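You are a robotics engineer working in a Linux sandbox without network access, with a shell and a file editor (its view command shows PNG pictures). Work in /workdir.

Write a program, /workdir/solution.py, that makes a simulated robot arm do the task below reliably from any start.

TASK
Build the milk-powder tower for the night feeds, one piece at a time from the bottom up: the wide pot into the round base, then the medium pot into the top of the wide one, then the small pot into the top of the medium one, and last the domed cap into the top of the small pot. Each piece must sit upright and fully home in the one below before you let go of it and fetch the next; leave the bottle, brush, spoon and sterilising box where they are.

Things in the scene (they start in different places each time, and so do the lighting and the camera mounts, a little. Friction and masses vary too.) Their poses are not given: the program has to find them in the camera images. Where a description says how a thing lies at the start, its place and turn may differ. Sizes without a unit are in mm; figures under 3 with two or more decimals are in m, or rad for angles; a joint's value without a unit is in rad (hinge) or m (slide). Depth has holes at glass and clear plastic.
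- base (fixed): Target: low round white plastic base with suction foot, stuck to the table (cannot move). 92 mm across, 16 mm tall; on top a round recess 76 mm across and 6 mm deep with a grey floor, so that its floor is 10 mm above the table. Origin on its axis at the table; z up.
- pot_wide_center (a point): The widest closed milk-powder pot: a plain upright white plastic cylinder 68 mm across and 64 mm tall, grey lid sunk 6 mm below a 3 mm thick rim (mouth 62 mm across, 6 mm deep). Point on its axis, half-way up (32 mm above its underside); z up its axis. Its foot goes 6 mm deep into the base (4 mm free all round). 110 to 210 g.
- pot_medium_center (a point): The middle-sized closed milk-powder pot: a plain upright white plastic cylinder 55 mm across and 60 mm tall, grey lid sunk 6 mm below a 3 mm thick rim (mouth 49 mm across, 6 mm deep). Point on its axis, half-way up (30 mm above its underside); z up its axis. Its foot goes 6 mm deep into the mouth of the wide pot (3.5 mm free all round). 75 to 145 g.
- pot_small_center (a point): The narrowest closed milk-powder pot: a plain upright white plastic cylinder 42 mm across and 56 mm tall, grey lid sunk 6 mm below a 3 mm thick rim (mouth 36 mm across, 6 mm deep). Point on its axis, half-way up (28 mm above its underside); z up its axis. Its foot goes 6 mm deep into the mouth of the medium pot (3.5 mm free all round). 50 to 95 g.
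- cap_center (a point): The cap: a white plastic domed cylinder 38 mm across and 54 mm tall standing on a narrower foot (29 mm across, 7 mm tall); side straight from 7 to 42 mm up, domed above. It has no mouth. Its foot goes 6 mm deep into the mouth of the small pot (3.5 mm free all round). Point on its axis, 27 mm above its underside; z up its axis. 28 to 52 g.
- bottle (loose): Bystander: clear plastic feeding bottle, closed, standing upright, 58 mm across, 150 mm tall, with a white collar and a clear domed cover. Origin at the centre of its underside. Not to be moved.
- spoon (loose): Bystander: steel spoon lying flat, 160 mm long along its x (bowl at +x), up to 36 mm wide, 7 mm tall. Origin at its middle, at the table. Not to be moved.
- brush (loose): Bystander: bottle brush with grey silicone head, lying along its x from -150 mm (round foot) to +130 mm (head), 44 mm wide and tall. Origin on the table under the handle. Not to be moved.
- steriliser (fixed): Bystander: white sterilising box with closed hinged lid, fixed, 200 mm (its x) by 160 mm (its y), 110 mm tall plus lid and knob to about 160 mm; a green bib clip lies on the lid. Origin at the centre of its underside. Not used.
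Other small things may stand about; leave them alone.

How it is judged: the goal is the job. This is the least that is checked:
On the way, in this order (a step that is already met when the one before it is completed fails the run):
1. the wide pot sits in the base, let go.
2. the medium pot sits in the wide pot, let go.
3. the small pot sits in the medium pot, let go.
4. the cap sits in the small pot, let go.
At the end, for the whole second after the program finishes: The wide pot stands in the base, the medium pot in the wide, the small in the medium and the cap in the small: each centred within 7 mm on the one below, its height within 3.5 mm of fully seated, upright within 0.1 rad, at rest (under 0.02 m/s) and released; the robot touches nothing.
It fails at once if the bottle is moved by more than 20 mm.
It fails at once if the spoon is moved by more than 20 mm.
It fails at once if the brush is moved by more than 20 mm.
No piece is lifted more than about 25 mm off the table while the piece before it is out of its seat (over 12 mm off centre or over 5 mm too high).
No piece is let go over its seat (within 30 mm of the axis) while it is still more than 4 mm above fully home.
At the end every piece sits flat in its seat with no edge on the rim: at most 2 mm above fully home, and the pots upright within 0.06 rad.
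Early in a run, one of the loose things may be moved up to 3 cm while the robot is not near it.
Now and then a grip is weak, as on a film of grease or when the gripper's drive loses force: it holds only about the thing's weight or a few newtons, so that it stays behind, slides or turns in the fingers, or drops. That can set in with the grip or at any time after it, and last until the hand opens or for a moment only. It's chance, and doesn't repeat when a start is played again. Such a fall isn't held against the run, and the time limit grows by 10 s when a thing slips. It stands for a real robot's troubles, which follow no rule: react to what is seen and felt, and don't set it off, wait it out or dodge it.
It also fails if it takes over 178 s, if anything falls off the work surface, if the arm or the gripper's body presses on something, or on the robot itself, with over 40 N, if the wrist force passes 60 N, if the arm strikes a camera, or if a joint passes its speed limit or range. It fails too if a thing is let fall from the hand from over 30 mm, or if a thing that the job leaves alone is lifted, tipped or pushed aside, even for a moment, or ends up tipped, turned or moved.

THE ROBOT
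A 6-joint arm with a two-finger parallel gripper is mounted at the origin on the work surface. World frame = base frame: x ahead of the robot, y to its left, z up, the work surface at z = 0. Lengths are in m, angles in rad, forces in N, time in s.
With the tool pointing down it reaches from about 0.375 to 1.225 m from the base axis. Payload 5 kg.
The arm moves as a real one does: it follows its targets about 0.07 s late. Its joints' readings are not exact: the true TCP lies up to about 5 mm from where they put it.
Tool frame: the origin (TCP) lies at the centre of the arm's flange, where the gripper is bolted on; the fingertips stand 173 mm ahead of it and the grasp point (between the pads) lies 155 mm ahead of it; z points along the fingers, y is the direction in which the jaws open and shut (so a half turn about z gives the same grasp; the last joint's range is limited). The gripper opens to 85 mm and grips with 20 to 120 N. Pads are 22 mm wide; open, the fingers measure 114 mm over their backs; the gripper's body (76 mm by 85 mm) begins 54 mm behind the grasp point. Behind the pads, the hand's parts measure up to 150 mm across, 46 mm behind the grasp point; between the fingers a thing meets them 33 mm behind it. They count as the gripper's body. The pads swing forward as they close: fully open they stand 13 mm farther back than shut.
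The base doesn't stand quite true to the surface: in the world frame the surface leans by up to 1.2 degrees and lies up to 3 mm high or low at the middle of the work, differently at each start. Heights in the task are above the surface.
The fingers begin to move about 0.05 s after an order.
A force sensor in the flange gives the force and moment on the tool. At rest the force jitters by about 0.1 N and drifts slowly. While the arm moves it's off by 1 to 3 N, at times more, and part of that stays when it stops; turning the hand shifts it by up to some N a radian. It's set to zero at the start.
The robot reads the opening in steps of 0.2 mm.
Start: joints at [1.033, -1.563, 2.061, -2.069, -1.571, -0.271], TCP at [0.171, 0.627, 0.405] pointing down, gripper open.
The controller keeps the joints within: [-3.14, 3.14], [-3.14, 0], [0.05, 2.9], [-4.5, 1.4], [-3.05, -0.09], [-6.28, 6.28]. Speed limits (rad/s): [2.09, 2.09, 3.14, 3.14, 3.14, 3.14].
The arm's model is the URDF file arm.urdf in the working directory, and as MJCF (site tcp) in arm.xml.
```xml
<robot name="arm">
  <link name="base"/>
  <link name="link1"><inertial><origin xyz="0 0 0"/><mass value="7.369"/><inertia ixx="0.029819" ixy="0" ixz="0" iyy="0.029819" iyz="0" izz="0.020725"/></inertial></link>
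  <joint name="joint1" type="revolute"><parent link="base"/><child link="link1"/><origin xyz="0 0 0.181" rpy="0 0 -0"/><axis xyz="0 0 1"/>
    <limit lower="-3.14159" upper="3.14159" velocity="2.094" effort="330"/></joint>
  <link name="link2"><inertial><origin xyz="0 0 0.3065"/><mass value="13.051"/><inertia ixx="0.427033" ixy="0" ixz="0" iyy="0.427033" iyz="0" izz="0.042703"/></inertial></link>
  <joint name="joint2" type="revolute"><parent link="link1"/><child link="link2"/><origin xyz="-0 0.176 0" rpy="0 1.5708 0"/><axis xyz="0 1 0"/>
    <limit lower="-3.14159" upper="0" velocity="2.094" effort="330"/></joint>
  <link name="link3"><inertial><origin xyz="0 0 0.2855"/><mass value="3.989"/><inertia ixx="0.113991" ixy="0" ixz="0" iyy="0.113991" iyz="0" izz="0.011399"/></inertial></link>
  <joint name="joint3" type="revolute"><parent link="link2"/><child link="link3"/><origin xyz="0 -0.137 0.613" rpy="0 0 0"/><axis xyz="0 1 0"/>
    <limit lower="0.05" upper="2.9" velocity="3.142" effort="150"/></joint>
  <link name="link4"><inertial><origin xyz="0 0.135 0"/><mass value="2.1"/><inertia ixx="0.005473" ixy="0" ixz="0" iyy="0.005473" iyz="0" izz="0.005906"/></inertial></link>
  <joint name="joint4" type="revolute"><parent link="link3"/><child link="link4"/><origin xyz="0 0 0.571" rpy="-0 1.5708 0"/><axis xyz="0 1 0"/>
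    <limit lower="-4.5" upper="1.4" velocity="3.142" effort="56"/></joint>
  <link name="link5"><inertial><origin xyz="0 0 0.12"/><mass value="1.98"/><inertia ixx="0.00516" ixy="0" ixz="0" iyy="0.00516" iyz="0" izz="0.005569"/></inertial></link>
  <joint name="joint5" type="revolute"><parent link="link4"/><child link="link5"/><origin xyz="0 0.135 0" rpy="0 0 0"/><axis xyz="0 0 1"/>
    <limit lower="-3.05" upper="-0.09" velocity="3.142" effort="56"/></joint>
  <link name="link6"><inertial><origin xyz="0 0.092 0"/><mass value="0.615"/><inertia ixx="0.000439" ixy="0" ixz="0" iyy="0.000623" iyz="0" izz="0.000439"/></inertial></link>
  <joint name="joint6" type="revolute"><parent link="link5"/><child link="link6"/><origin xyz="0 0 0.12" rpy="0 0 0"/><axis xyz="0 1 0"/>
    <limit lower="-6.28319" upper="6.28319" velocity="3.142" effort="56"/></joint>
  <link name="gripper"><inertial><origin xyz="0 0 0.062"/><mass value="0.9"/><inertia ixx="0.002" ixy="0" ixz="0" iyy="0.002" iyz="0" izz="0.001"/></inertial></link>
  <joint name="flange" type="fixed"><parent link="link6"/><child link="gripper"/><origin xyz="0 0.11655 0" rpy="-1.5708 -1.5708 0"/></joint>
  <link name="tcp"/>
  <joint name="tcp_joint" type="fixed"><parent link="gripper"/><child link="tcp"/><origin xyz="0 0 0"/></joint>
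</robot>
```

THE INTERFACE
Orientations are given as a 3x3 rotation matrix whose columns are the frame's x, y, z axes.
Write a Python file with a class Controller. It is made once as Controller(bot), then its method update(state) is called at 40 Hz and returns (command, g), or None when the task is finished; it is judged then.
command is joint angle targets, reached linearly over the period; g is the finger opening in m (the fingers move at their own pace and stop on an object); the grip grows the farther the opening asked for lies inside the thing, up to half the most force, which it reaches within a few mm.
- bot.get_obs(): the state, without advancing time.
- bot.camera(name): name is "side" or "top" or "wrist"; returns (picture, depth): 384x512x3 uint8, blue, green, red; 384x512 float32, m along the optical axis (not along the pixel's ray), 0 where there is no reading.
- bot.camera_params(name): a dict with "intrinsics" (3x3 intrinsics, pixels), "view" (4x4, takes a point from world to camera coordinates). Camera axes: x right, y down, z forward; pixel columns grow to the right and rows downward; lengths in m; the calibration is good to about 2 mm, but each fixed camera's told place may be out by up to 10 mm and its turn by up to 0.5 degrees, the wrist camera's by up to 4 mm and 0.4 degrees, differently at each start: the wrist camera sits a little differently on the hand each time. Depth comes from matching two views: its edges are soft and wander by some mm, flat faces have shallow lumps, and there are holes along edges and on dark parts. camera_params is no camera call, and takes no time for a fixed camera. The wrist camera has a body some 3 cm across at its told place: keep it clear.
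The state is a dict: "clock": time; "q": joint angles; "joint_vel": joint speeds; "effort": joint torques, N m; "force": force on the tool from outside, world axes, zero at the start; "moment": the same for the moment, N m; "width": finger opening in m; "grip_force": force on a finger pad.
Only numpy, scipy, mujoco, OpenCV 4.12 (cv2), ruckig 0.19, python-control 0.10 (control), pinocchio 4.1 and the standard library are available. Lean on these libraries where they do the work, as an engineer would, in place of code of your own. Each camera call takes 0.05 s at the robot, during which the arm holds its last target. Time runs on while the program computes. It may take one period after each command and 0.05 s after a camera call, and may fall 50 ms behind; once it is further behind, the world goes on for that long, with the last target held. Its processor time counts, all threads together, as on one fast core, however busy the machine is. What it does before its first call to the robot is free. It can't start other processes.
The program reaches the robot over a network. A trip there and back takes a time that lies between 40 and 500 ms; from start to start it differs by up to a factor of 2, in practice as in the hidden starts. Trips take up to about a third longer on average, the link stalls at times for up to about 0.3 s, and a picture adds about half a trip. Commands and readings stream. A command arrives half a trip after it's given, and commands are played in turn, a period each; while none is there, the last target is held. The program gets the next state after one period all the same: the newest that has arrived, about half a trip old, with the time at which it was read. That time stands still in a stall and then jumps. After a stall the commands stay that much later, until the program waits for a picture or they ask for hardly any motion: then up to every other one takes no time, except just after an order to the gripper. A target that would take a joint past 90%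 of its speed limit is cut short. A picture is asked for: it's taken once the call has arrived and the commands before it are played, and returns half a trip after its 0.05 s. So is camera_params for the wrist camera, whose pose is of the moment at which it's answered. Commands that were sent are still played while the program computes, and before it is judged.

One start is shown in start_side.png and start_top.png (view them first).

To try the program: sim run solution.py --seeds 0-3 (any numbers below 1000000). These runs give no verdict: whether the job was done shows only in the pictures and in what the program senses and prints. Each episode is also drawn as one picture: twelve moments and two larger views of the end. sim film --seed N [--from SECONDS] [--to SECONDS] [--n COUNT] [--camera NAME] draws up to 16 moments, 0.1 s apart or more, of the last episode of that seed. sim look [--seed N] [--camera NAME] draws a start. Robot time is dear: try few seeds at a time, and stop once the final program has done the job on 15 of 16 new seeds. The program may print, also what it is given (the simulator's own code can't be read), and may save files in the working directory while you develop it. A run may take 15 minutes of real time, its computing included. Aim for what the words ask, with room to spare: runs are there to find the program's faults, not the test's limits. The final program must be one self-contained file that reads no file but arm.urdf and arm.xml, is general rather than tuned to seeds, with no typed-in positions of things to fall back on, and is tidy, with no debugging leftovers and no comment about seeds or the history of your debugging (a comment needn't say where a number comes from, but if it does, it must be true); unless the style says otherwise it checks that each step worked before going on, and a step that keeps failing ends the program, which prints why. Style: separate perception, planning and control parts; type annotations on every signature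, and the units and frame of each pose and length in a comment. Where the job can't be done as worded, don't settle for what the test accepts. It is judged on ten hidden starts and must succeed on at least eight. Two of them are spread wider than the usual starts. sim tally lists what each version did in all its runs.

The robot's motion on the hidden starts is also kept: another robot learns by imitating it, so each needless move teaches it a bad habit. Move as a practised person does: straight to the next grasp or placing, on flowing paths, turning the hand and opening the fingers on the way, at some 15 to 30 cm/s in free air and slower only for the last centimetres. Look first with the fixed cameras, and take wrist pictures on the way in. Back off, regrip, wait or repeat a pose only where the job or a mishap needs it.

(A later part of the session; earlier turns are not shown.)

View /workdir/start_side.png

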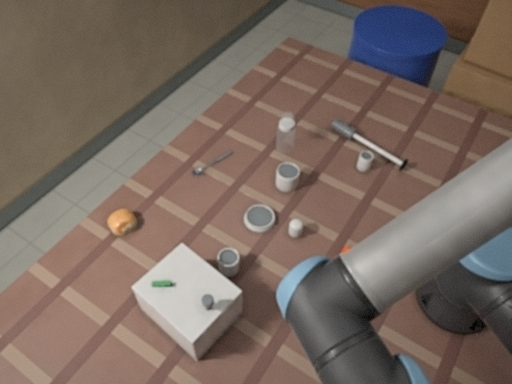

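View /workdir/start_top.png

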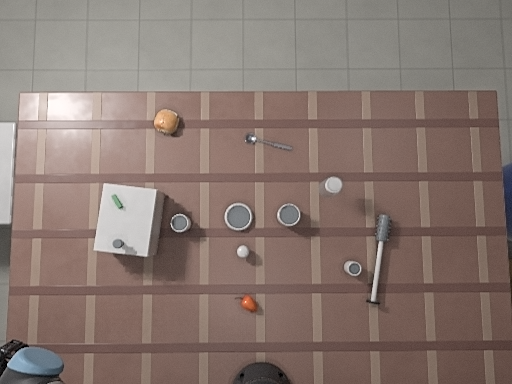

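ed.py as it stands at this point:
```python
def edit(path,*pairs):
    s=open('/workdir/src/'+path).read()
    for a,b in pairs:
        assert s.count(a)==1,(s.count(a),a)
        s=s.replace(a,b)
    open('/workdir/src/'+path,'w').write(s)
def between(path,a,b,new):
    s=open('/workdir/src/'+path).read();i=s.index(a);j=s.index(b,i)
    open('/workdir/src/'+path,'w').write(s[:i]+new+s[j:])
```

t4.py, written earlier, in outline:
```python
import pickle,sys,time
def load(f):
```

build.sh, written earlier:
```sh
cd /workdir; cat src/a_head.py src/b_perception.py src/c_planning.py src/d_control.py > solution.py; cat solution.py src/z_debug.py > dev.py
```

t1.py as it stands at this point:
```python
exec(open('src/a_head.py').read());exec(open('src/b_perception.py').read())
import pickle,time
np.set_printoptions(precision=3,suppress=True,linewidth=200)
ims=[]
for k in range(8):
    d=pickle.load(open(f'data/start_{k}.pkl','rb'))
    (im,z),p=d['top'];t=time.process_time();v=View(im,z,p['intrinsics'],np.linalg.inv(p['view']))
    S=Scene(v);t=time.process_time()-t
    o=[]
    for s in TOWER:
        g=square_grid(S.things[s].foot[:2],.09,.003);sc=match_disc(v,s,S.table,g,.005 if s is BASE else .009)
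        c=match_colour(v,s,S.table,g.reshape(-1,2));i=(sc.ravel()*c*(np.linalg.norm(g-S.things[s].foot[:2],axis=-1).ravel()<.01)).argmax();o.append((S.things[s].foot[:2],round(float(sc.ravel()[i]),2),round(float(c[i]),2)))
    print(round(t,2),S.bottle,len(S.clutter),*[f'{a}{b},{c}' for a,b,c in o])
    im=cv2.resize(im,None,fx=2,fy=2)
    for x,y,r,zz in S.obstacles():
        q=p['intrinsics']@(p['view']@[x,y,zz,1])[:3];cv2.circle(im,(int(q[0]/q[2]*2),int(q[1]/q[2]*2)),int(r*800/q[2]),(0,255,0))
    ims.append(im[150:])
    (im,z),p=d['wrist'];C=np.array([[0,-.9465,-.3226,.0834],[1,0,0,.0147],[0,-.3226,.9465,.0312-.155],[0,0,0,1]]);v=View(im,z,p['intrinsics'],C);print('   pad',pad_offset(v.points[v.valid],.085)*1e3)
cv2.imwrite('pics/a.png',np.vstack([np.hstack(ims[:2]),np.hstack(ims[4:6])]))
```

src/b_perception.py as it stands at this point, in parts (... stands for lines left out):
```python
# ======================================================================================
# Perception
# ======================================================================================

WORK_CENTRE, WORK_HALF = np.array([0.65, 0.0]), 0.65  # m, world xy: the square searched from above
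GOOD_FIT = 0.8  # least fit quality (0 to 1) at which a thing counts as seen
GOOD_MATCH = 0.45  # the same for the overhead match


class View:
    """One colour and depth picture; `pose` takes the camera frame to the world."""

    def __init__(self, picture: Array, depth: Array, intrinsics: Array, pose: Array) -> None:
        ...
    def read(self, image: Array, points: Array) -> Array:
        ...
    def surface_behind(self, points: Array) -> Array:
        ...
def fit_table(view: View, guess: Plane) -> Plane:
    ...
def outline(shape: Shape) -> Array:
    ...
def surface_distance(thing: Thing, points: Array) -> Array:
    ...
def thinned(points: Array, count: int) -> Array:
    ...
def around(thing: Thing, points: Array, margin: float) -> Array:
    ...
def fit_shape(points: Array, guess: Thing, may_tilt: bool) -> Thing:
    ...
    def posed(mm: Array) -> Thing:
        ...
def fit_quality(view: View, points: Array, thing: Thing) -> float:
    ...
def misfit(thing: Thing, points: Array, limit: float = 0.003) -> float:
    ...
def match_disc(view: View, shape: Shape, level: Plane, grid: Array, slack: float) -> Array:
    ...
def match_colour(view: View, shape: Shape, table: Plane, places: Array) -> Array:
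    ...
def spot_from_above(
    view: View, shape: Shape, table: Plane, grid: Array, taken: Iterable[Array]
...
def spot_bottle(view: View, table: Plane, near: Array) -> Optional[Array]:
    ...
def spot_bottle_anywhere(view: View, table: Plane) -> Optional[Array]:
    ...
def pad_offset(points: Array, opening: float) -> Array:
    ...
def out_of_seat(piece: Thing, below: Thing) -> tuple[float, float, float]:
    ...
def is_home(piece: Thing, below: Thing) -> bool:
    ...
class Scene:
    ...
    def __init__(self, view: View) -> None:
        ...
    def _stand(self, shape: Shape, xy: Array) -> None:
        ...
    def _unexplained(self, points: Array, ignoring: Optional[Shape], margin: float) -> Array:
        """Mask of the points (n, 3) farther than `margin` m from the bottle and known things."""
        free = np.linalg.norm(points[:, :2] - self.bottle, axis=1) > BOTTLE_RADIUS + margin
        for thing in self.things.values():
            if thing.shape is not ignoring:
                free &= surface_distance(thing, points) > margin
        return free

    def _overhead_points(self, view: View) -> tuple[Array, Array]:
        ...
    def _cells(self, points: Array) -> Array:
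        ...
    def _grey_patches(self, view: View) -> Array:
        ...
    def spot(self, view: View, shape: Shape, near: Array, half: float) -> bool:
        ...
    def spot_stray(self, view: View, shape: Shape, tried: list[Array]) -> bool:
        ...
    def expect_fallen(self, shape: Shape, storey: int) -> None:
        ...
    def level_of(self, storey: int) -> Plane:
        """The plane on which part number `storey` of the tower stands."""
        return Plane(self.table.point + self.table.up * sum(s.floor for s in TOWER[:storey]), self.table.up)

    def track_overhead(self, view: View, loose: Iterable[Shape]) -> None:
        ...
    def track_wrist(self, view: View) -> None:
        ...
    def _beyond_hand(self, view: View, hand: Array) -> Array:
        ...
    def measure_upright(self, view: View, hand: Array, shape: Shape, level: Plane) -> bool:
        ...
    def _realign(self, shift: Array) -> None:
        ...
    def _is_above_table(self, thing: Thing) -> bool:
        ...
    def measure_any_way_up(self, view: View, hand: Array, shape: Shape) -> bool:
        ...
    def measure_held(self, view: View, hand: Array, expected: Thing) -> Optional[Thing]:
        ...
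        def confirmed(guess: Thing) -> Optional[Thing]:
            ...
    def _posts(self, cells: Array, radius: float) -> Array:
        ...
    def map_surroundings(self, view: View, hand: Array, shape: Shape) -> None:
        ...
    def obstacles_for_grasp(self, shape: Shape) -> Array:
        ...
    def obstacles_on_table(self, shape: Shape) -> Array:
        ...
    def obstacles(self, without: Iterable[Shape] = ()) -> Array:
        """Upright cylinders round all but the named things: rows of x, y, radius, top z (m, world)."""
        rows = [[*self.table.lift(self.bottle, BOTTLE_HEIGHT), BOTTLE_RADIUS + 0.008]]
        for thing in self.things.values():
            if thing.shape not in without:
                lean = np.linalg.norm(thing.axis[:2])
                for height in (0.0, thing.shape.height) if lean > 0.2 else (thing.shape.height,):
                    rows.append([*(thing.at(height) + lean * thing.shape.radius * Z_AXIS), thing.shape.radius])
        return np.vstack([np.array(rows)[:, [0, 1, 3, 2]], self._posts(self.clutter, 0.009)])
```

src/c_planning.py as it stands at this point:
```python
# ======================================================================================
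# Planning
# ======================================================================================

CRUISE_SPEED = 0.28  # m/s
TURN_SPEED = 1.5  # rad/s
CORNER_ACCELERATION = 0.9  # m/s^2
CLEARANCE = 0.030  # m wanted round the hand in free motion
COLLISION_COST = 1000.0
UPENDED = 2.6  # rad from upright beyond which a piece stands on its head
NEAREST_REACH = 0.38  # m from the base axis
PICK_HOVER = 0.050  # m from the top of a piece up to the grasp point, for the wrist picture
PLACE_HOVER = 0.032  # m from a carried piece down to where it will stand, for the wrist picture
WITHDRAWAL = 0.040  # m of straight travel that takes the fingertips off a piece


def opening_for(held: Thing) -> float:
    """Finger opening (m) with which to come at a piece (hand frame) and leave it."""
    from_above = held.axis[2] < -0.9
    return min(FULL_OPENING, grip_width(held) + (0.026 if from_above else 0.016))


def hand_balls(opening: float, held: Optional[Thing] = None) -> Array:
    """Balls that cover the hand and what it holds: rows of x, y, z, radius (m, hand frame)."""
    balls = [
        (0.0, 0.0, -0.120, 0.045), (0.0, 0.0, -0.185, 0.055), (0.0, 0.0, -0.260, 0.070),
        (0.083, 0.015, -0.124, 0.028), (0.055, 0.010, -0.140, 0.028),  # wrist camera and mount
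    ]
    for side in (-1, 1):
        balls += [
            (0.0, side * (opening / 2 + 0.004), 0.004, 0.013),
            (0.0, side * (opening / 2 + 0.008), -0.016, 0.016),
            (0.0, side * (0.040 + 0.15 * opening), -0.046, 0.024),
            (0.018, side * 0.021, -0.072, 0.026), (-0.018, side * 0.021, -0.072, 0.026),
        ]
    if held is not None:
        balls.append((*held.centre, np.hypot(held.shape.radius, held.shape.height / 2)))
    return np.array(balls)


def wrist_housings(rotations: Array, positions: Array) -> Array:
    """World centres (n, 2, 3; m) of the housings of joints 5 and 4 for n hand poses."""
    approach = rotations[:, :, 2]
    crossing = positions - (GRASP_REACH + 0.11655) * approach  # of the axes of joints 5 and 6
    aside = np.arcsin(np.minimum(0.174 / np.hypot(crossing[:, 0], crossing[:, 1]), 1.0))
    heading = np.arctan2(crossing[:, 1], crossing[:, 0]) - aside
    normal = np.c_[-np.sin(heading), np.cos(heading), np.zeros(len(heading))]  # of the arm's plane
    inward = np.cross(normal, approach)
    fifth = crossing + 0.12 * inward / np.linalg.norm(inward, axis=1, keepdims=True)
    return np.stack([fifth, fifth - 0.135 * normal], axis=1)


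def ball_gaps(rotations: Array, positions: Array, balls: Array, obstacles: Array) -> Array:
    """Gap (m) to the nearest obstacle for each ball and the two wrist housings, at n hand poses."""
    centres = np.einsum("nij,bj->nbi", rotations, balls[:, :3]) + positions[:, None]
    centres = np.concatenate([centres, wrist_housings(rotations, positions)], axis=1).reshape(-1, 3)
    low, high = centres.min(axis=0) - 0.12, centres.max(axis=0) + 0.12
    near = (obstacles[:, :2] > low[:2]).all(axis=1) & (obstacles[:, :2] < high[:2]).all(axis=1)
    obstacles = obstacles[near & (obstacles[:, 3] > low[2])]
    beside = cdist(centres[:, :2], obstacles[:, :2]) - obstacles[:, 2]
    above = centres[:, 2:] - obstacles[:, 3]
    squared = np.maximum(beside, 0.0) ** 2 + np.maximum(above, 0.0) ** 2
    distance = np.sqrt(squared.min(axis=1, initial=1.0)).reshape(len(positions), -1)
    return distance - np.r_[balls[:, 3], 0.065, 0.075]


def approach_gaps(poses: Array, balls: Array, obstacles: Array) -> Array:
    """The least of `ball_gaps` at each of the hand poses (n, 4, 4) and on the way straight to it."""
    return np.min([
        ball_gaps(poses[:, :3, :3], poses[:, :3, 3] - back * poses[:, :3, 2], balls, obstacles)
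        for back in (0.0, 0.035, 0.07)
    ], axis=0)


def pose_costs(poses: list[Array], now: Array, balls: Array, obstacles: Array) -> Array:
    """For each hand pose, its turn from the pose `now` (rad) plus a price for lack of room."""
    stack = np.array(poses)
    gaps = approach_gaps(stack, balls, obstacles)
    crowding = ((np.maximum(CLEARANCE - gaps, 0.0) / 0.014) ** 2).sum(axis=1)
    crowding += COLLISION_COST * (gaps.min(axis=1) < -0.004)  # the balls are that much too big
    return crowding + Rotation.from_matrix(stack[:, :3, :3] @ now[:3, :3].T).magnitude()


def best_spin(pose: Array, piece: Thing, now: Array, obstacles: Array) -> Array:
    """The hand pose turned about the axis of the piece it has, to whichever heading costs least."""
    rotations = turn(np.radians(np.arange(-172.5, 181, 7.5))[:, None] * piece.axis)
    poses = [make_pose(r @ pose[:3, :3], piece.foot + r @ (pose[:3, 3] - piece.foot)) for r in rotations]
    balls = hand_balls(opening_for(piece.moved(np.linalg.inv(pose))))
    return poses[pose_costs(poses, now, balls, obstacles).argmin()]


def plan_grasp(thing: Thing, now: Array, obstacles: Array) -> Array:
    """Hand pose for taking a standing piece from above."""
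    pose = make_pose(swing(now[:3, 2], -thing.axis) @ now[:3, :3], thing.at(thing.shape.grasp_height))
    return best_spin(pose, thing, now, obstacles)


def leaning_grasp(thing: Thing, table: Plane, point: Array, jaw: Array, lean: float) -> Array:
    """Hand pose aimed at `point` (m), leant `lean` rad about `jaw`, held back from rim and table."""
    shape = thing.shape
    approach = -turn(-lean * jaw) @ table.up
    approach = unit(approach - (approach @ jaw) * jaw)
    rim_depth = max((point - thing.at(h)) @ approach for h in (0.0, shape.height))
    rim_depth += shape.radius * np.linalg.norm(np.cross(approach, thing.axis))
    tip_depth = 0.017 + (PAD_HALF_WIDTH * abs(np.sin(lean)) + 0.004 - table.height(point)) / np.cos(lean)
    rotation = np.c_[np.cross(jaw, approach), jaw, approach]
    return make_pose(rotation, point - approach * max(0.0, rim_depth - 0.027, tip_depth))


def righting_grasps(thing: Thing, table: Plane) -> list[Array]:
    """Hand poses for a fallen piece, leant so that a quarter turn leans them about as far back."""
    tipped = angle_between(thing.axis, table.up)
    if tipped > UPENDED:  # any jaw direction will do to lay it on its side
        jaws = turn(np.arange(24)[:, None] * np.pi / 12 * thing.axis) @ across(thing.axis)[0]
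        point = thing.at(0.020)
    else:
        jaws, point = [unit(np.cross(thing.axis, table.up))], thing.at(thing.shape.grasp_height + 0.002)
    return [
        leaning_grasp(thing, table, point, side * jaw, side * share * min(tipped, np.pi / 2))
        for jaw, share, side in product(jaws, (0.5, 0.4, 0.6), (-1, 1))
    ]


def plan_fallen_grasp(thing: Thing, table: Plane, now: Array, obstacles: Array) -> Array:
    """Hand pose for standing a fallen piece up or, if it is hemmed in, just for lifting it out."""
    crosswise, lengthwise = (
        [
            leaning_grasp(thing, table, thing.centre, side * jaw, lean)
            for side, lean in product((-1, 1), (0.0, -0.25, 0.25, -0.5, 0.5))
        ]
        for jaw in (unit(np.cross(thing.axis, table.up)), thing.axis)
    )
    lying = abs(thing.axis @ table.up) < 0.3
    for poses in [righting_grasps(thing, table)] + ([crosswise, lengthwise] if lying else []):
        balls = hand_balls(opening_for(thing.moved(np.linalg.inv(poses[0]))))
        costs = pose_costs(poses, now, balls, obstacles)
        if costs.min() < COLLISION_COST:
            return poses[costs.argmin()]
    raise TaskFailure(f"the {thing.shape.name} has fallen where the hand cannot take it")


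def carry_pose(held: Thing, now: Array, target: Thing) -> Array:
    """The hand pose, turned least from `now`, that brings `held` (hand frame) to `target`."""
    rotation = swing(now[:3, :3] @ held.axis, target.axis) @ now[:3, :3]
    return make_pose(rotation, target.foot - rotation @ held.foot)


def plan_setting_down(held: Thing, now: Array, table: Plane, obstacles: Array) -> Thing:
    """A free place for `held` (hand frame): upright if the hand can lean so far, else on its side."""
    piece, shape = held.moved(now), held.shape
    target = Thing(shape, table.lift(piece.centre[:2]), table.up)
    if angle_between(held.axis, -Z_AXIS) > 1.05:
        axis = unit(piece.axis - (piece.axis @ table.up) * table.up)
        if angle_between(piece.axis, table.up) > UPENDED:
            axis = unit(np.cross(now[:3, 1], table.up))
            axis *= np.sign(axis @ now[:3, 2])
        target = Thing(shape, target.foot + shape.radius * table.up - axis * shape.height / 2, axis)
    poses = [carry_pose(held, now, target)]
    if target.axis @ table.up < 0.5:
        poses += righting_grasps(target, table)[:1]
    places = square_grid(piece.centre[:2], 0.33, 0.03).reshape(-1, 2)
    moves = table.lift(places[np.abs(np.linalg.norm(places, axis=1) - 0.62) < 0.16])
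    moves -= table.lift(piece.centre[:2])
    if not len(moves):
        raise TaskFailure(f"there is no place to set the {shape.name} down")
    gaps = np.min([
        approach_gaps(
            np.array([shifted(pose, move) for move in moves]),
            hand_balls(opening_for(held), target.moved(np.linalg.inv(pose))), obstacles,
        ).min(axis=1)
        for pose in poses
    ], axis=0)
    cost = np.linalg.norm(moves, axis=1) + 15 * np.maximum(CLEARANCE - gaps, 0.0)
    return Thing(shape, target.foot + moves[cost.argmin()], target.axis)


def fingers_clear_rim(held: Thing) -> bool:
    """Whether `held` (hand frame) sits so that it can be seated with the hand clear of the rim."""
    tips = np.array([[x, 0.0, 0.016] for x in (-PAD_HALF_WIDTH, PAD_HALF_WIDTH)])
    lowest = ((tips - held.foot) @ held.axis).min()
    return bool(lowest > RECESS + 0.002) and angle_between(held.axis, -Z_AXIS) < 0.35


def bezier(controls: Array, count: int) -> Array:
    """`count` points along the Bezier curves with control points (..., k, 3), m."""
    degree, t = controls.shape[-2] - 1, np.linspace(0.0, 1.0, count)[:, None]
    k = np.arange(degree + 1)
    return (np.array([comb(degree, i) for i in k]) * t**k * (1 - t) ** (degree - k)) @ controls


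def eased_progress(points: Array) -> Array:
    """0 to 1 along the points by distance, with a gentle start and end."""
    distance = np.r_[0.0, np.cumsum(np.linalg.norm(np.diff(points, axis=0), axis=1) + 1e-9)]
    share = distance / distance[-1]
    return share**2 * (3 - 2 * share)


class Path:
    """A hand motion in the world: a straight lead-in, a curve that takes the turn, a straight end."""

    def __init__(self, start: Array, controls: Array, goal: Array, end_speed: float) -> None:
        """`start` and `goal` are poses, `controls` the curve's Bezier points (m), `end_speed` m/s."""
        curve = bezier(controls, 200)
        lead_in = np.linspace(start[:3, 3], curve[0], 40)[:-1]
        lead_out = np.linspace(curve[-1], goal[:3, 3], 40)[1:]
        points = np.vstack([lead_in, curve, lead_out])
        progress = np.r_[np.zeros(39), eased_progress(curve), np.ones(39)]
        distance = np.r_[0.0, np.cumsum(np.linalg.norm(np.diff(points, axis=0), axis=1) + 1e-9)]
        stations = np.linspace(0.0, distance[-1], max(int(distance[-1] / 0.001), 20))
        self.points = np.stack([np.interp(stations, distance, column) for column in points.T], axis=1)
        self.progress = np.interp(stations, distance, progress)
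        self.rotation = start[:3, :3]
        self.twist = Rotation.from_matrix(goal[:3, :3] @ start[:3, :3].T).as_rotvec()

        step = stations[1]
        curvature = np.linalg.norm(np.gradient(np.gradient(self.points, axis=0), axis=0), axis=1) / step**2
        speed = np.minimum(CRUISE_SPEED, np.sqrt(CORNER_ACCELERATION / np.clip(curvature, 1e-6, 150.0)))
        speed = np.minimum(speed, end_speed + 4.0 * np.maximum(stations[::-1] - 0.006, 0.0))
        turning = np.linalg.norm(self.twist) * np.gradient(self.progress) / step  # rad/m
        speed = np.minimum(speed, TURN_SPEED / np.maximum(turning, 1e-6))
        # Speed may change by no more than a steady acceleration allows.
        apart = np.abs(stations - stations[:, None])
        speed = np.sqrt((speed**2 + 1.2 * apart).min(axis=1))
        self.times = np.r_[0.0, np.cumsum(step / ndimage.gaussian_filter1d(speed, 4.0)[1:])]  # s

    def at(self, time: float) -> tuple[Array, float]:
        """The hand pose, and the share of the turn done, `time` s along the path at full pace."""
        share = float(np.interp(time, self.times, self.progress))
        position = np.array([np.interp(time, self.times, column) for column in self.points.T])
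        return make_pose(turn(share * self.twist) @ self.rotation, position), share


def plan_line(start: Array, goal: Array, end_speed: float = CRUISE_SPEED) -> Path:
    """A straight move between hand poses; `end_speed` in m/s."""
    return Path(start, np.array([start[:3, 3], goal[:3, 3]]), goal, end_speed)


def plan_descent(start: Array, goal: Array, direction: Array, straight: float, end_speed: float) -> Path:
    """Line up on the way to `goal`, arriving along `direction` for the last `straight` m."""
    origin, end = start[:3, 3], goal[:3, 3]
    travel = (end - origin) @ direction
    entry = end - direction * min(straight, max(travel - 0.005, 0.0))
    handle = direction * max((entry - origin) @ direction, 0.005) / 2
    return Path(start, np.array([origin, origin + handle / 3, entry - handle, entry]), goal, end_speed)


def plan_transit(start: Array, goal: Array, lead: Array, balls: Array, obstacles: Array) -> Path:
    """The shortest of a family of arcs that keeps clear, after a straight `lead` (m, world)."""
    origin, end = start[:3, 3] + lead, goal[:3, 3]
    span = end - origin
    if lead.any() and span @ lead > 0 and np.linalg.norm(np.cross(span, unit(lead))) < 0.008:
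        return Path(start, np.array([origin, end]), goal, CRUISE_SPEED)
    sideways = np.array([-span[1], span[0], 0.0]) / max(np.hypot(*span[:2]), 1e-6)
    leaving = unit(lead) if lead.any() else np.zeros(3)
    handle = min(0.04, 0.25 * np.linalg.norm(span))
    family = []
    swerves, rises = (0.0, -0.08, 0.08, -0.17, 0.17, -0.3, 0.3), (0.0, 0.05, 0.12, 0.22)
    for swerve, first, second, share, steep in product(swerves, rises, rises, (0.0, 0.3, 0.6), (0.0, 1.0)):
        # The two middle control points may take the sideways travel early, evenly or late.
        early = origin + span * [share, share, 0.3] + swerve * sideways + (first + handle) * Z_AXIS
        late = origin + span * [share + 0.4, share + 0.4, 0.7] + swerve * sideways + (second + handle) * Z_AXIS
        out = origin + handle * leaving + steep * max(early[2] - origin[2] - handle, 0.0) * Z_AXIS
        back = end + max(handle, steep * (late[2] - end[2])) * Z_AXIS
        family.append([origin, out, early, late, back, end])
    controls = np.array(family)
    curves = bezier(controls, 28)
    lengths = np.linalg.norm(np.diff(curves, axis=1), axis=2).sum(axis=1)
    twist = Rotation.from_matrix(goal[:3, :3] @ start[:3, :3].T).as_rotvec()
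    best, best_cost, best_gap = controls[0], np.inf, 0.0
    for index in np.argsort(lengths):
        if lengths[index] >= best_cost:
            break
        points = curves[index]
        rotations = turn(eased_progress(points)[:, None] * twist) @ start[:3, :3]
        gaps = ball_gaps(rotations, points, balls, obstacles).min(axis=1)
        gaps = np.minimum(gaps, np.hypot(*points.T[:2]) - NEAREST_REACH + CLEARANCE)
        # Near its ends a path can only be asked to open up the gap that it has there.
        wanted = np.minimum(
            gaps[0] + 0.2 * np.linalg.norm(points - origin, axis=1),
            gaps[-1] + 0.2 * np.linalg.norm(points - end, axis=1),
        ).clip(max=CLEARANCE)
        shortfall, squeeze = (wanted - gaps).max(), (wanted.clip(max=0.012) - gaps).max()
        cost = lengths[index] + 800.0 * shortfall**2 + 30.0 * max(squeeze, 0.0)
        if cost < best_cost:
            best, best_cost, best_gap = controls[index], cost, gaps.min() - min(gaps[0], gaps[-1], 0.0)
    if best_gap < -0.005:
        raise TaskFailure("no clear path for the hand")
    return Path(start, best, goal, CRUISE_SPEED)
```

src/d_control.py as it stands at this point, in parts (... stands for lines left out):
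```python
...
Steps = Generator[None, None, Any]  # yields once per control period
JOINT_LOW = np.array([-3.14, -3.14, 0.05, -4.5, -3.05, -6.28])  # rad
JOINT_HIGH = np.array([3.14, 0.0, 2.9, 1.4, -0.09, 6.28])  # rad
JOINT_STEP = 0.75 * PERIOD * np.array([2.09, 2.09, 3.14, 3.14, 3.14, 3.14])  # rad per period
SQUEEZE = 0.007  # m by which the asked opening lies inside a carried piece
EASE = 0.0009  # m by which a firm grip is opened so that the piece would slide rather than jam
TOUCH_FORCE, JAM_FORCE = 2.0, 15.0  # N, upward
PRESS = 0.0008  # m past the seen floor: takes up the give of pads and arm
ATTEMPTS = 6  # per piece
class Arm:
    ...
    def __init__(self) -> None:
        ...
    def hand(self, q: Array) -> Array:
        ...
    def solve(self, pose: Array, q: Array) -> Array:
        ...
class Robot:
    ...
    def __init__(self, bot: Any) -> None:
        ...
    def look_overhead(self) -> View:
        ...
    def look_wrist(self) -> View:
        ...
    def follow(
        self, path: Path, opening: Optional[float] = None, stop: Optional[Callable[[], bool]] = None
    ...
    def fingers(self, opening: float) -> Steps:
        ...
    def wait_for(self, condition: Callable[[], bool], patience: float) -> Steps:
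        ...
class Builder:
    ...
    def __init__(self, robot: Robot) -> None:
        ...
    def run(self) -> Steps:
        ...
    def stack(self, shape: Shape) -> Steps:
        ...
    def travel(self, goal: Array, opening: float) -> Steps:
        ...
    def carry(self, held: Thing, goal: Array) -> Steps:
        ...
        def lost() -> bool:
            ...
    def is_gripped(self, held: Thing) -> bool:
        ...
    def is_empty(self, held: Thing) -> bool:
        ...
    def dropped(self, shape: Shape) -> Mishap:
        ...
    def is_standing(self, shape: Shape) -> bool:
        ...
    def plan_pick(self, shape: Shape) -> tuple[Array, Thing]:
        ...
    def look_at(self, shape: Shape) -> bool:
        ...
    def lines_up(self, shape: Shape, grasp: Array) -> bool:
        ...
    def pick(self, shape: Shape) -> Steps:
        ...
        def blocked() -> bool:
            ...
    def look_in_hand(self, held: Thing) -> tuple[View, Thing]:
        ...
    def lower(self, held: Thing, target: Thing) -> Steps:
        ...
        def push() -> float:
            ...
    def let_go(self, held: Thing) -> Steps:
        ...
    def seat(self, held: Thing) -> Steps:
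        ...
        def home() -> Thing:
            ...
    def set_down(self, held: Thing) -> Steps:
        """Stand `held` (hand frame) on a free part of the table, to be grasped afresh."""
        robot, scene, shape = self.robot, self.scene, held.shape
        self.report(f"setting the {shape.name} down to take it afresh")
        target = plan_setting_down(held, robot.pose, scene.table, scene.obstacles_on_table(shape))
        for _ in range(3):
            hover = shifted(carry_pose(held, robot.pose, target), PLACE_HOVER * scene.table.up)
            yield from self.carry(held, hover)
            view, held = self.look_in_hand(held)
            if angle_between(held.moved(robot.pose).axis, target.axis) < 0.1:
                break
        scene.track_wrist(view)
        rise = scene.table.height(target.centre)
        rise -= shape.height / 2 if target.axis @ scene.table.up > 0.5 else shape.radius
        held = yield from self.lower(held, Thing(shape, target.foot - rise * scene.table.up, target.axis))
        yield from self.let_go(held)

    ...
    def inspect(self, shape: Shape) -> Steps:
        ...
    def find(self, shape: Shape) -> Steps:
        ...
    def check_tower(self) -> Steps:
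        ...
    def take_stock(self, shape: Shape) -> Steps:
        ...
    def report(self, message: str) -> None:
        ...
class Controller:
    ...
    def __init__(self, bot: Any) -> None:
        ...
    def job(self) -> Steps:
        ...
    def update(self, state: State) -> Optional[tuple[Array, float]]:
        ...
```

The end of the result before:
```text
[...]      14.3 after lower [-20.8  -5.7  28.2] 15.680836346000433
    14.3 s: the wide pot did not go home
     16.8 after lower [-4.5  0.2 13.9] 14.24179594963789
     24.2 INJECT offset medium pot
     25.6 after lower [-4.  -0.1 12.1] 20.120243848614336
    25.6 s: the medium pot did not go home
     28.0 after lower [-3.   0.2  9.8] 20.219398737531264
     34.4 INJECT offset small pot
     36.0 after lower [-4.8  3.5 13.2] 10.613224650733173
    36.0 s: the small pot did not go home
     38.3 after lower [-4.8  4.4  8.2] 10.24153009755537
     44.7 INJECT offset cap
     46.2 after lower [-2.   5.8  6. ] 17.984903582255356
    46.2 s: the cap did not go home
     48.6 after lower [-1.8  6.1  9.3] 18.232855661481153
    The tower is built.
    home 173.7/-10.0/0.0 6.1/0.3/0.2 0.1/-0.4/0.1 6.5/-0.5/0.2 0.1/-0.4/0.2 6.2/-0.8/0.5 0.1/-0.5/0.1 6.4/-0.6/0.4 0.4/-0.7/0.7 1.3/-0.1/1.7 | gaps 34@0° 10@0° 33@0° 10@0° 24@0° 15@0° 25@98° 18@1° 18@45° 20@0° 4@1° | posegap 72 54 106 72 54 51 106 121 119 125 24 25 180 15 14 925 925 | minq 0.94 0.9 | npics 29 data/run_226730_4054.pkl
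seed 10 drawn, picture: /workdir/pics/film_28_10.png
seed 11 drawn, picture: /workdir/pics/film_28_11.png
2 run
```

```bash
cd /workdir; python - <<'E'
from ed import *
edit('b_perception.py',('''        return Plane(self.table.point + self.table.up * sum(s.floor for s in TOWER[:storey]), self.table.up)
''','''        if storey == 0:
            return self.table
        below = self.things[TOWER[storey - 1]]
        return Plane(below.at(below.shape.floor), self.table.up)
'''),
("""        for thing in self.things.values():
            if thing.shape not in without:""","""        rows.append([0.0, 0.0, PEDESTAL_HEIGHT, PEDESTAL_RADIUS])
        for thing in self.things.values():
            if thing.shape not in without:"""),
("GOOD_FIT = 0.8","PEDESTAL_RADIUS, PEDESTAL_HEIGHT = 0.13, 0.28  # m, kept clear round the arm's own base\nGOOD_FIT = 0.8"))
E
sh build.sh; cat > t5.py <<'E'
from t4 import *
import glob
seen=set()
for f in sorted(glob.glob('data/run_*.pkl')):
    try: L,view=load(f)
    except Exception: continue
    T=L['ticks'];ep=[];cur=None
    for st,pose,g in T:
        weak=0.3<st['grip_force']<40 and st['width']-g>.004
        if weak and cur is None: cur=[st['clock'],st['clock'],[],pose[2,3]]
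        if weak: cur[1]=st['clock'];cur[2].append(st['grip_force'])
        elif cur:
            if len(cur[2])>2: ep.append('t%.1f+%.1f %.0fN z%.0f end%.0f'%(cur[0],cur[1]-cur[0],np.median(cur[2]),cur[3]*1e3,st['grip_force']))
            cur=None
    key=tuple(np.round(L['top']['view'][:3,3],4));o=[]
    if key not in seen:
        seen.add(key);v=view(0)[0];S=Scene(v)
        for s in TOWER:
            g=square_grid(WORK_CENTRE,WORK_HALF,.003);sc=match_disc(v,s,S.table,g,.005 if s is BASE else .009);m=sc>.35;pl=g[m];sc=sc[m]*(.2+.8*match_colour(v,s,S.table,pl))
            d=np.linalg.norm(pl-S.things[s].foot[:2],axis=1);oth=d>.035
            for e in TOWER[:TOWER.index(s)]: oth&=np.linalg.norm(pl-S.things[e].foot[:2],axis=1)>.035
            o.append('%.2f/%.2f'%(sc[d<.02].max(),sc[oth].max(initial=0)))
        h=S.table.height(v.points);ok=v.valid&(abs(h)<.01)&(abs(v.points[...,1])<.4)&(abs(v.points[...,0]-.6)<.3)
        sm=cv2.blur(np.where(ok,h,0),(13,13))/np.maximum(cv2.blur(ok*1.,(13,13)),1e-3);o.append('warp %.1f %.1f'%(sm[ok].min()*1e3,np.percentile(sm[ok],98)*1e3))
    print(f[9:15],*o,ep)
E
OMP_NUM_THREADS=1 python t5.py
cat > src/inj_turn.py <<'E'
_pp=Builder.plan_pick;TILT={WIDE:.0,MEDIUM:.25,SMALL:-.55,CAP:-.22};USED=set()
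def pp(s,shape):
    g,held=_pp(s,shape)
    if shape not in USED: g=make_pose(g[:3,:3]@turn([0,TILT[shape],0]),g[:3,3])
    return g,held
Builder.plan_pick=pp
_pick=Builder.pick
def pick(s,shape):
    r=yield from _pick(s,shape);USED.add(shape);return r
Builder.pick=pick
_lu=Builder.lines_up
_init=Builder.__init__
def init(s,robot):
    _init(s,robot);t=s.scene.things[WIDE];s.scene.things[WIDE]=Thing(WIDE,t.foot-.03*robot.pose[:3,0],t.axis)
Builder.__init__=init
E
cat dev.py src/inj_turn.py > devC.py; sim run devC.py --seeds 12; (cat dev.py src/inj_drop.py; echo "WHICH=(WIDE,MEDIUM,SMALL,CAP);SHARE=.995") > devA.py; sim run devA.py --seeds 13-14
```

```text
209178 0.80/0.24 0.84/0.33 0.82/0.28 0.88/0.20 0.97/0.44 warp -1.8 2.4 ['t14.8+3.7 30N z49 end30']
209186 0.85/0.27 0.91/0.37 0.85/0.24 0.89/0.26 0.94/0.51 warp -1.7 1.7 []
211622 0.81/0.27 0.80/0.29 0.79/0.28 0.91/0.29 0.94/0.51 warp -1.8 1.9 []
211698 0.84/0.26 0.90/0.29 0.78/0.28 0.85/0.20 0.97/0.64 warp -2.2 1.8 []
211763 0.71/0.26 0.88/0.35 0.94/0.25 0.80/0.27 0.95/0.56 warp -2.6 2.4 ['t13.4+3.4 20N z40 end20']
211803 0.81/0.23 0.82/0.37 0.89/0.31 0.78/0.24 0.95/0.59 warp -1.8 2.1 []
213145 0.87/0.27 0.81/0.35 0.91/0.21 0.73/0.23 0.97/0.54 warp -2.3 2.1 []
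213306 0.81/0.23 0.89/0.40 0.95/0.30 0.87/0.21 0.94/0.55 warp -2.0 1.8 ['t30.0+3.8 14N z260 end14']
213472 0.78/0.24 0.67/0.33 0.88/0.29 0.97/0.21 0.98/0.52 warp -2.2 2.1 ['t6.3+0.5 12N z53 end0']
213485 0.84/0.25 0.81/0.34 0.84/0.31 0.89/0.28 0.94/0.55 warp -1.5 2.4 ['t12.9+0.6 7N z40 end0', 't34.1+0.1 4N z248 end63']
216420 []
216906 ['t13.5+0.6 2N z40 end0']
223536 []
223924 []
224092 ['t51.5+0.1 6N z128 end64']
226250 0.81/0.26 0.88/0.33 0.88/0.25 0.79/0.29 0.82/0.71 warp -1.8 1.8 ['t10.2+0.2 23N z56 end53', 't20.6+0.2 18N z110 end54', 't31.8+0.1 14N z162 end59', 't41.8+0.2 17N z209 end55']
226730 0.88/0.26 0.88/0.34 0.89/0.24 0.78/0.23 0.96/0.56 warp -2.8 1.6 ['t6.5+0.5 6N z43 end0', 't14.3+0.2 16N z51 end53', 't25.7+0.2 20N z106 end60', 't34.4+0.2 11N z188 end11', 't36.0+0.2 11N z157 end50', 't46.3+0.2 18N z204 end56']
seed 12: ran (46.98 s, 1.27 s of it while the program computed)
  peaks (forces smoothed over 0.04 s; joint_speed as a share of its limit): {'wrist_N': 25.24, 'joint_speed': 0.44}
  printed:
     16.2 held medium pot [0.98] (array([-10. ,  -0.4,  -0.5]), array([-10. ,  -0.4,  39.5]), np.float64(14.5)) F [-1.   0.7 -0.2] grip 63 w 53.7
     25.4 held small pot [0.97] (array([19.2, -0.2, -4.7]), array([19.2, -0.2, 32.3]), np.float64(31.5)) F [-1.2  0.7 -0.8] grip 60 w 40.7
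    25.4 s: setting the small pot down to take it afresh
     41.6 held cap [0.98] (array([ 7.5, -0.1, -0. ]), array([ 7.5, -0.1, 34. ]), np.float64(12.9)) F [-1.3  1.3 -0.5] grip 60 w 36.2
    The tower is built.
    home 0.2/-0.3/0.2 0.3/-0.5/0.3 0.2/-0.4/0.2 0.2/-0.7/0.4 0.9/-0.1/1.3 | gaps 29@8° 25@15° 10@0° 11@14° 15@14° 19@46° 18@32° 27@32° 6@31° 18@0° 17@13° 20@13° 4@13° | posegap 28 26 27 63 51 50 63 82 80 80 31 30 81 69 70 97 102 | minq 0.89 0.9 | npics 26 data/run_229258_8845.pkl
seed 12 drawn, picture: /workdir/pics/film_29_12.png
1 run
seed 13: stopped at 26.64 s: the arm or the gripper's body pressed on something with over 40 N (arm wrist2 on table_c0) (26.64 s, 1.85 s of it while the program computed)
  peaks (forces smoothed over 0.04 s; joint_speed as a share of its limit): {'wrist_N': 15.99, 'joint_speed': 0.65}
  printed:
      7.3 INJECT drop wide pot [ 690.6 -114.5   96.1]
      8.1 held wide pot [0.07, 0.49, 0.47, 0.82, 0.97, 0.5, 0.49] None F [1.9 2.9 0.3] grip 0 w 61.0
    8.1 s: the wide pot slipped out of the fingers
      9.4 anyway wide pot True 0.98 moved [10.1 -8.1 -1.2] tilt 0.1
     14.7 INJECT drop medium pot [ 693.4 -116.   157.9]
     15.6 held medium pot [0.97, 0.56, 0.55, 0.57, 0.56, 0.55, 0.56] None F [6.7 3.4 0.4] grip 0 w 48.0
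    15.6 s: the medium pot slipped out of the fingers
     16.9 anyway medium pot True 0.95 moved [ 39.3  56.1 -45. ] tilt 162.2
     19.2 anyway medium pot True 0.95 moved [ 28.9  86.3 -23.5] tilt 178.8
     22.4 anyway medium pot True 0.96 moved [-0.4 -0.5  0.6] tilt 179.8
    24.3 s: setting the medium pot down to take it afresh
seed 14: ran (40.94 s, 1.57 s of it while the program computed)
  peaks (forces smoothed over 0.04 s; joint_speed as a share of its limit): {'wrist_N': 48.82, 'joint_speed': 0.49}
  printed:
      6.1 INJECT drop wide pot [526.2 121.3  93.2]
      6.7 held wide pot [0.95, 0.49, 0.49, 0.52, 0.79, 0.53, 0.79] None F [-0.1  0.4 -0.1] grip 0 w 61.1
    6.7 s: the wide pot slipped out of the fingers
      7.9 anyway wide pot True 0.98 moved [-5.1 -2.9 -0.1] tilt 0.0
      8.3 anyway wide pot True 0.99 moved [-0.1 -0.1  0.1] tilt 0.1
     18.2 INJECT drop medium pot [524.4 120.1 147.9]
     18.9 held medium pot [0.92] (array([ 2.7,  0.4, 28.9]), array([ 2.7,  0.4, 68.9]), np.float64(7.2)) F [-6.6 -3.3 40.9] grip 30 w 48.5
     19.8 held medium pot [0.37, 0.06, 0.09, 0.09, 0.18, 0.18, 0.08] None F [-0.3  0.3 -0.4] grip 0 w 48.0
    19.8 s: the medium pot slipped out of the fingers
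     21.0 anyway medium pot True 0.98 moved [-3.5  3.7 -0.1] tilt 0.2
     27.2 INJECT drop small pot [523.  121.5 199.9]
     27.9 held small pot [0.89] (array([ 2.5,  1.6, 31.9]), array([ 2.5,  1.6, 68.9]), np.float64(0.2)) F [-3.1  1.1  8.1] grip 59 w 37.5
     36.4 INJECT drop cap [522.6 123.3 244.2]
     37.0 held cap [0.01, 0.91, 0.95, 0.91, 0.95, 0.91, 0.95] (array([ 0.6,  0.6, 25. ]), array([ 0.6,  0.6, 59. ]), np.float64(23.5)) F [0.  1.5 1.4] grip 10 w 31.6
    37.0 s: setting the cap down to take it afresh
    38.1 s: the cap slipped out of the fingers
    The tower is built.
    home 5.8/-0.1/0.1 0.2/-0.6/0.3 2.6/-0.0/0.2 0.6/-1.0/0.4 3.9/-0.2/1.1 | gaps 34@1° 11@7° 10@7° -10@0° 15@0° 15@0° 27@7° 32@0° 19@0° 30@53° 20@1° 0@23° 13@5° | posegap 42 42 25 20 20 20 31 35 32 54 54 94 90 98 27 27 98 87 | minq 0.86 0.9 | npics 24 data/run_230931_10780.pkl
seed 13 drawn, picture: /workdir/pics/film_31_13.png
seed 14 drawn, picture: /workdir/pics/film_31_14.png
2 run
```

```bash
cd /workdir; python - <<'E'
from ed import *
Q='c_planning.py'
between(Q,"def plan_setting_down","    poses = [carry_pose(held, now, target)]",'''def resting_pose(held: Thing, now: Array, table: Plane) -> Thing:
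    """`held` (hand frame) on the table under the hand: upright if the hand can lean so far, else lying."""
    piece, shape = held.moved(now), held.shape
    spot = table.lift(piece.centre[:2])
    level = np.cross(now[:3, 1], table.up)
    level = unit(np.cross(table.up, level) if abs(held.axis[1]) > 0.7 else level)
    options = [Thing(shape, spot, table.up)] + [
        Thing(shape, spot + shape.radius * table.up - axis * shape.height / 2, axis)
        for axis in sorted((level, -level), key=lambda axis: -axis @ piece.axis)
    ]
    for option in options:
        if angle_between(carry_pose(held, now, option)[:3, 2], -table.up) < MOST_LEAN:
            return option
    raise TaskFailure(f"the {shape.name} has turned too far in the fingers to be set down")


def plan_setting_down(held: Thing, now: Array, table: Plane, obstacles: Array) -> Thing:
    """The nearest resting pose for `held` (hand frame) with room to let go and to take it again."""
    target, shape = resting_pose(held, now, table), held.shape
''')
edit(Q,("square_grid(piece.centre[:2], 0.33, 0.03)","square_grid(target.centre[:2], 0.33, 0.03)"),("moves -= table.lift(piece.centre[:2])","moves -= table.lift(target.centre[:2])"),
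("COLLISION_COST = 1000.0\n","COLLISION_COST = 1000.0\nMOST_LEAN = 1.0  # rad from straight down; leaning farther brings the wrist near the table\n"))
edit('d_control.py',("""        target = plan_setting_down(held, robot.pose, scene.table, scene.obstacles_on_table(shape))
        for _ in range(3):
""","""        for _ in range(3):  # again only if it turns in the fingers on the way
            target = plan_setting_down(held, robot.pose, scene.table, scene.obstacles_on_table(shape))
"""),
("""            if angle_between(held.moved(robot.pose).axis, target.axis) < 0.1:
                break
""","""            if angle_between(held.moved(robot.pose).axis, target.axis) < 0.1:
                break
        else:
            raise TaskFailure(f"the {shape.name} keeps turning in the fingers")
"""))
E
sh build.sh; cat > t6.py <<'E'
from t4 import *
T=Plane(np.zeros(3),unit(np.array([.01,.01,1])));now=make_pose(np.diag([1.,-1,-1]),[.55,0,.2]);obs=np.array([[0,0,.13,.28]])
for sh in TOWER[1:]:
  for ax,f in ((-T.up,sh.height),(np.array([1.,0,0]),sh.radius),(np.array([-.6,.8,0]),sh.radius),(unit(np.array([.7,0,.7])),.02),(unit(np.array([0,.5,-.8])),.07)):
    th=Thing(sh,np.array([.55,0,f]),ax);n=now;o=[]
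    for k in range(4):
        if th.axis@T.up>.95:break
        g=plan_fallen_grasp(th,T,n,obs);held=th.moved(np.linalg.inv(g));th=plan_setting_down(held,g,T,obs);n=carry_pose(held,g,th)
        low=min((transform(p,hand_balls(.08)[:,:3])[:,2]-hand_balls(.08)[:,3])[[0,1,2,3,4,8,9]].min() for p in (g,n));w=min(wrist_housings(p[None,:3,:3],p[None,:3,3])[0,:,2].min() for p in (g,n))
        o.append('lean %.0f>%.0f tilt %.0f body %.0f wrist %.0f'%(np.degrees(angle_between(g[:3,2],-T.up)),np.degrees(angle_between(n[:3,2],-T.up)),np.degrees(angle_between(th.axis,T.up)),low*1e3,w*1e3))
    print(sh.name,ax,o)
E
python t6.py; (cat dev.py src/inj_drop.py; echo "WHICH=(WIDE,MEDIUM,SMALL,CAP);SHARE=.995") > devA.py; sim run devA.py --seeds 13
```

```text
wide pot [-0.01 -0.01 -1.  ] ['lean 36>54 tilt 90 body 35 wrist 99', 'lean 36>54 tilt 0 body 48 wrist 112']
wide pot [1. 0. 0.] ['lean 36>54 tilt 0 body 49 wrist 117']
wide pot [-0.6  0.8  0. ] ['lean 36>54 tilt 0 body 25 wrist 215']
wide pot [0.707 0.    0.707] ['lean 18>27 tilt 0 body 75 wrist 238']
wide pot [ 0.     0.53  -0.848] ['lean 36>21 tilt 90 body 70 wrist 273', 'lean 36>54 tilt 0 body 50 wrist 262']
medium pot [-0.01 -0.01 -1.  ] ['lean 36>54 tilt 90 body 26 wrist 92', 'lean 36>54 tilt 0 body 41 wrist 106']
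medium pot [1. 0. 0.] ['lean 36>54 tilt 0 body 42 wrist 109']
medium pot [-0.6  0.8  0. ] ['lean 36>54 tilt 0 body 18 wrist 204']
medium pot [0.707 0.    0.707] ['lean 18>27 tilt 0 body 68 wrist 231']
medium pot [ 0.     0.53  -0.848] ['lean 36>21 tilt 90 body 67 wrist 269', 'lean 36>54 tilt 0 body 42 wrist 250']
small pot [-0.01 -0.01 -1.  ] ['lean 36>54 tilt 90 body 18 wrist 84', 'lean 36>54 tilt 0 body 37 wrist 104']
small pot [1. 0. 0.] ['lean 36>54 tilt 0 body 35 wrist 103']
small pot [-0.6  0.8  0. ] ['lean 36>54 tilt 0 body 12 wrist 192']
small pot [0.707 0.    0.707] ['lean 18>27 tilt 0 body 64 wrist 227']
small pot [ 0.     0.53  -0.848] ['lean 36>21 tilt 90 body 57 wrist 265', 'lean 36>54 tilt 0 body 38 wrist 242']
cap [-0.01 -0.01 -1.  ] ['lean 36>54 tilt 90 body 15 wrist 82', 'lean 36>54 tilt 0 body 36 wrist 102']
cap [1. 0. 0.] ['lean 36>54 tilt 0 body 32 wrist 100']
cap [-0.6  0.8  0. ] ['lean 36>54 tilt 0 body 9 wrist 190']
cap [0.707 0.    0.707] ['lean 18>27 tilt 0 body 61 wrist 224']
cap [ 0.     0.53  -0.848] ['lean 36>21 tilt 90 body 52 wrist 265', 'lean 36>54 tilt 0 body 37 wrist 241']
seed 13: ran (68.94 s, 3.11 s of it while the program computed)
  peaks (forces smoothed over 0.04 s; joint_speed as a share of its limit): {'wrist_N': 23.84, 'joint_speed': 0.49}
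  printed:
      7.4 INJECT drop wide pot [ 690.7 -114.6   96.1]
      8.1 held wide pot [0.97, 0.49, 0.48, 0.82, 0.97, 0.82, 0.97] None F [1.8 2.9 0.7] grip 0 w 61.0
    8.1 s: the wide pot slipped out of the fingers
      9.4 anyway wide pot True 0.98 moved [11.1 -8.7 -1.2] tilt 0.1
     14.6 INJECT drop medium pot [ 693.8 -115.9  158. ]
     15.5 held medium pot [0.97, 0.55, 0.55, 0.96, 0.55, 0.55, 0.55] None F [6.9 3.6 0.4] grip 0 w 48.0
    15.5 s: the medium pot slipped out of the fingers
     16.8 anyway medium pot True 0.98 moved [ 37.8  87.8 -60. ] tilt 160.0
     18.3 anyway wide pot True 0.98 moved [-1.9 -2.9  0.1] tilt 0.1
     20.0 anyway medium pot True 0.97 moved [ 0.8 50.8 -8.2] tilt 179.9
     23.3 anyway medium pot True 0.95 moved [-0.   0.2  0.5] tilt 179.9
    25.2 s: setting the medium pot down to take it afresh
     33.8 anyway medium pot True 0.96 moved [-4.9  3.5  4. ] tilt 89.1
     34.3 anyway medium pot True 0.97 moved [ 0.1 -0.  -0.1] tilt 89.1
    36.0 s: setting the medium pot down to take it afresh
     40.1 held medium pot [0.99] (array([-3.5, -0.1, -3. ]), array([30.1, -0.1, 28.4]), np.float64(53.8)) F [ 4.1 -5.  20.5] grip 21 w 53.8
     54.5 INJECT drop small pot [ 693.1 -117.8  199.9]
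     55.2 held small pot [0.88] (array([ 4.3,  0.1, 31.1]), array([ 4.3,  0.1, 68.1]), np.float64(0.3)) F [8.  1.1 7.4] grip 59 w 37.4
     64.2 INJECT drop cap [ 692.9 -121.6  246.4]
     65.0 held cap [0.67, 0.83, 0.83, 0.9, 0.83, 0.72, 0.69] (array([-1.2, -0.2, 31.5]), array([-1.2, -0.2, 65.5]), np.float64(0.6)) F [8.6 0.3 1.2] grip 1 w 31.0
     65.0 upright small pot False [0.85] moved [0. 0. 0.] lvl -0.5 bottle [406.1  51.8]
     66.1 held cap [0.01, 0.69, 0.03, 0.71, 0.02, 0.68, 0.68] None F [ 9.  -0.  -0.5] grip 0 w 31.0
    66.1 s: the cap slipped out of the fingers
    The tower is built.
    home 3.4/-1.1/0.1 90.5/-1.7/160.2 4.6/-1.0/0.4 0.1/-0.4/0.1 0.2/-0.5/0.2 1.1/0.7/0.3 | gaps 34@45° 11@0° 9@0° 25@60° 15@0° 14@0° 34@38° 34@49° 41@19° 43@90° 3@90° 29@89° 14@54° 15@0° 21@8° 19@0° 29@1° 20@0° 36@0° | posegap 30 29 146 21 12 15 226 73 19 40 39 229 26 29 248 47 39 925 925 | minq 0.87 0.88 | npics 36 data/run_233660_13892.pkl
seed 13 drawn, picture: /workdir/pics/film_32_13.png
1 run
<string>:132: RuntimeWarning: invalid value encountered in divide
```

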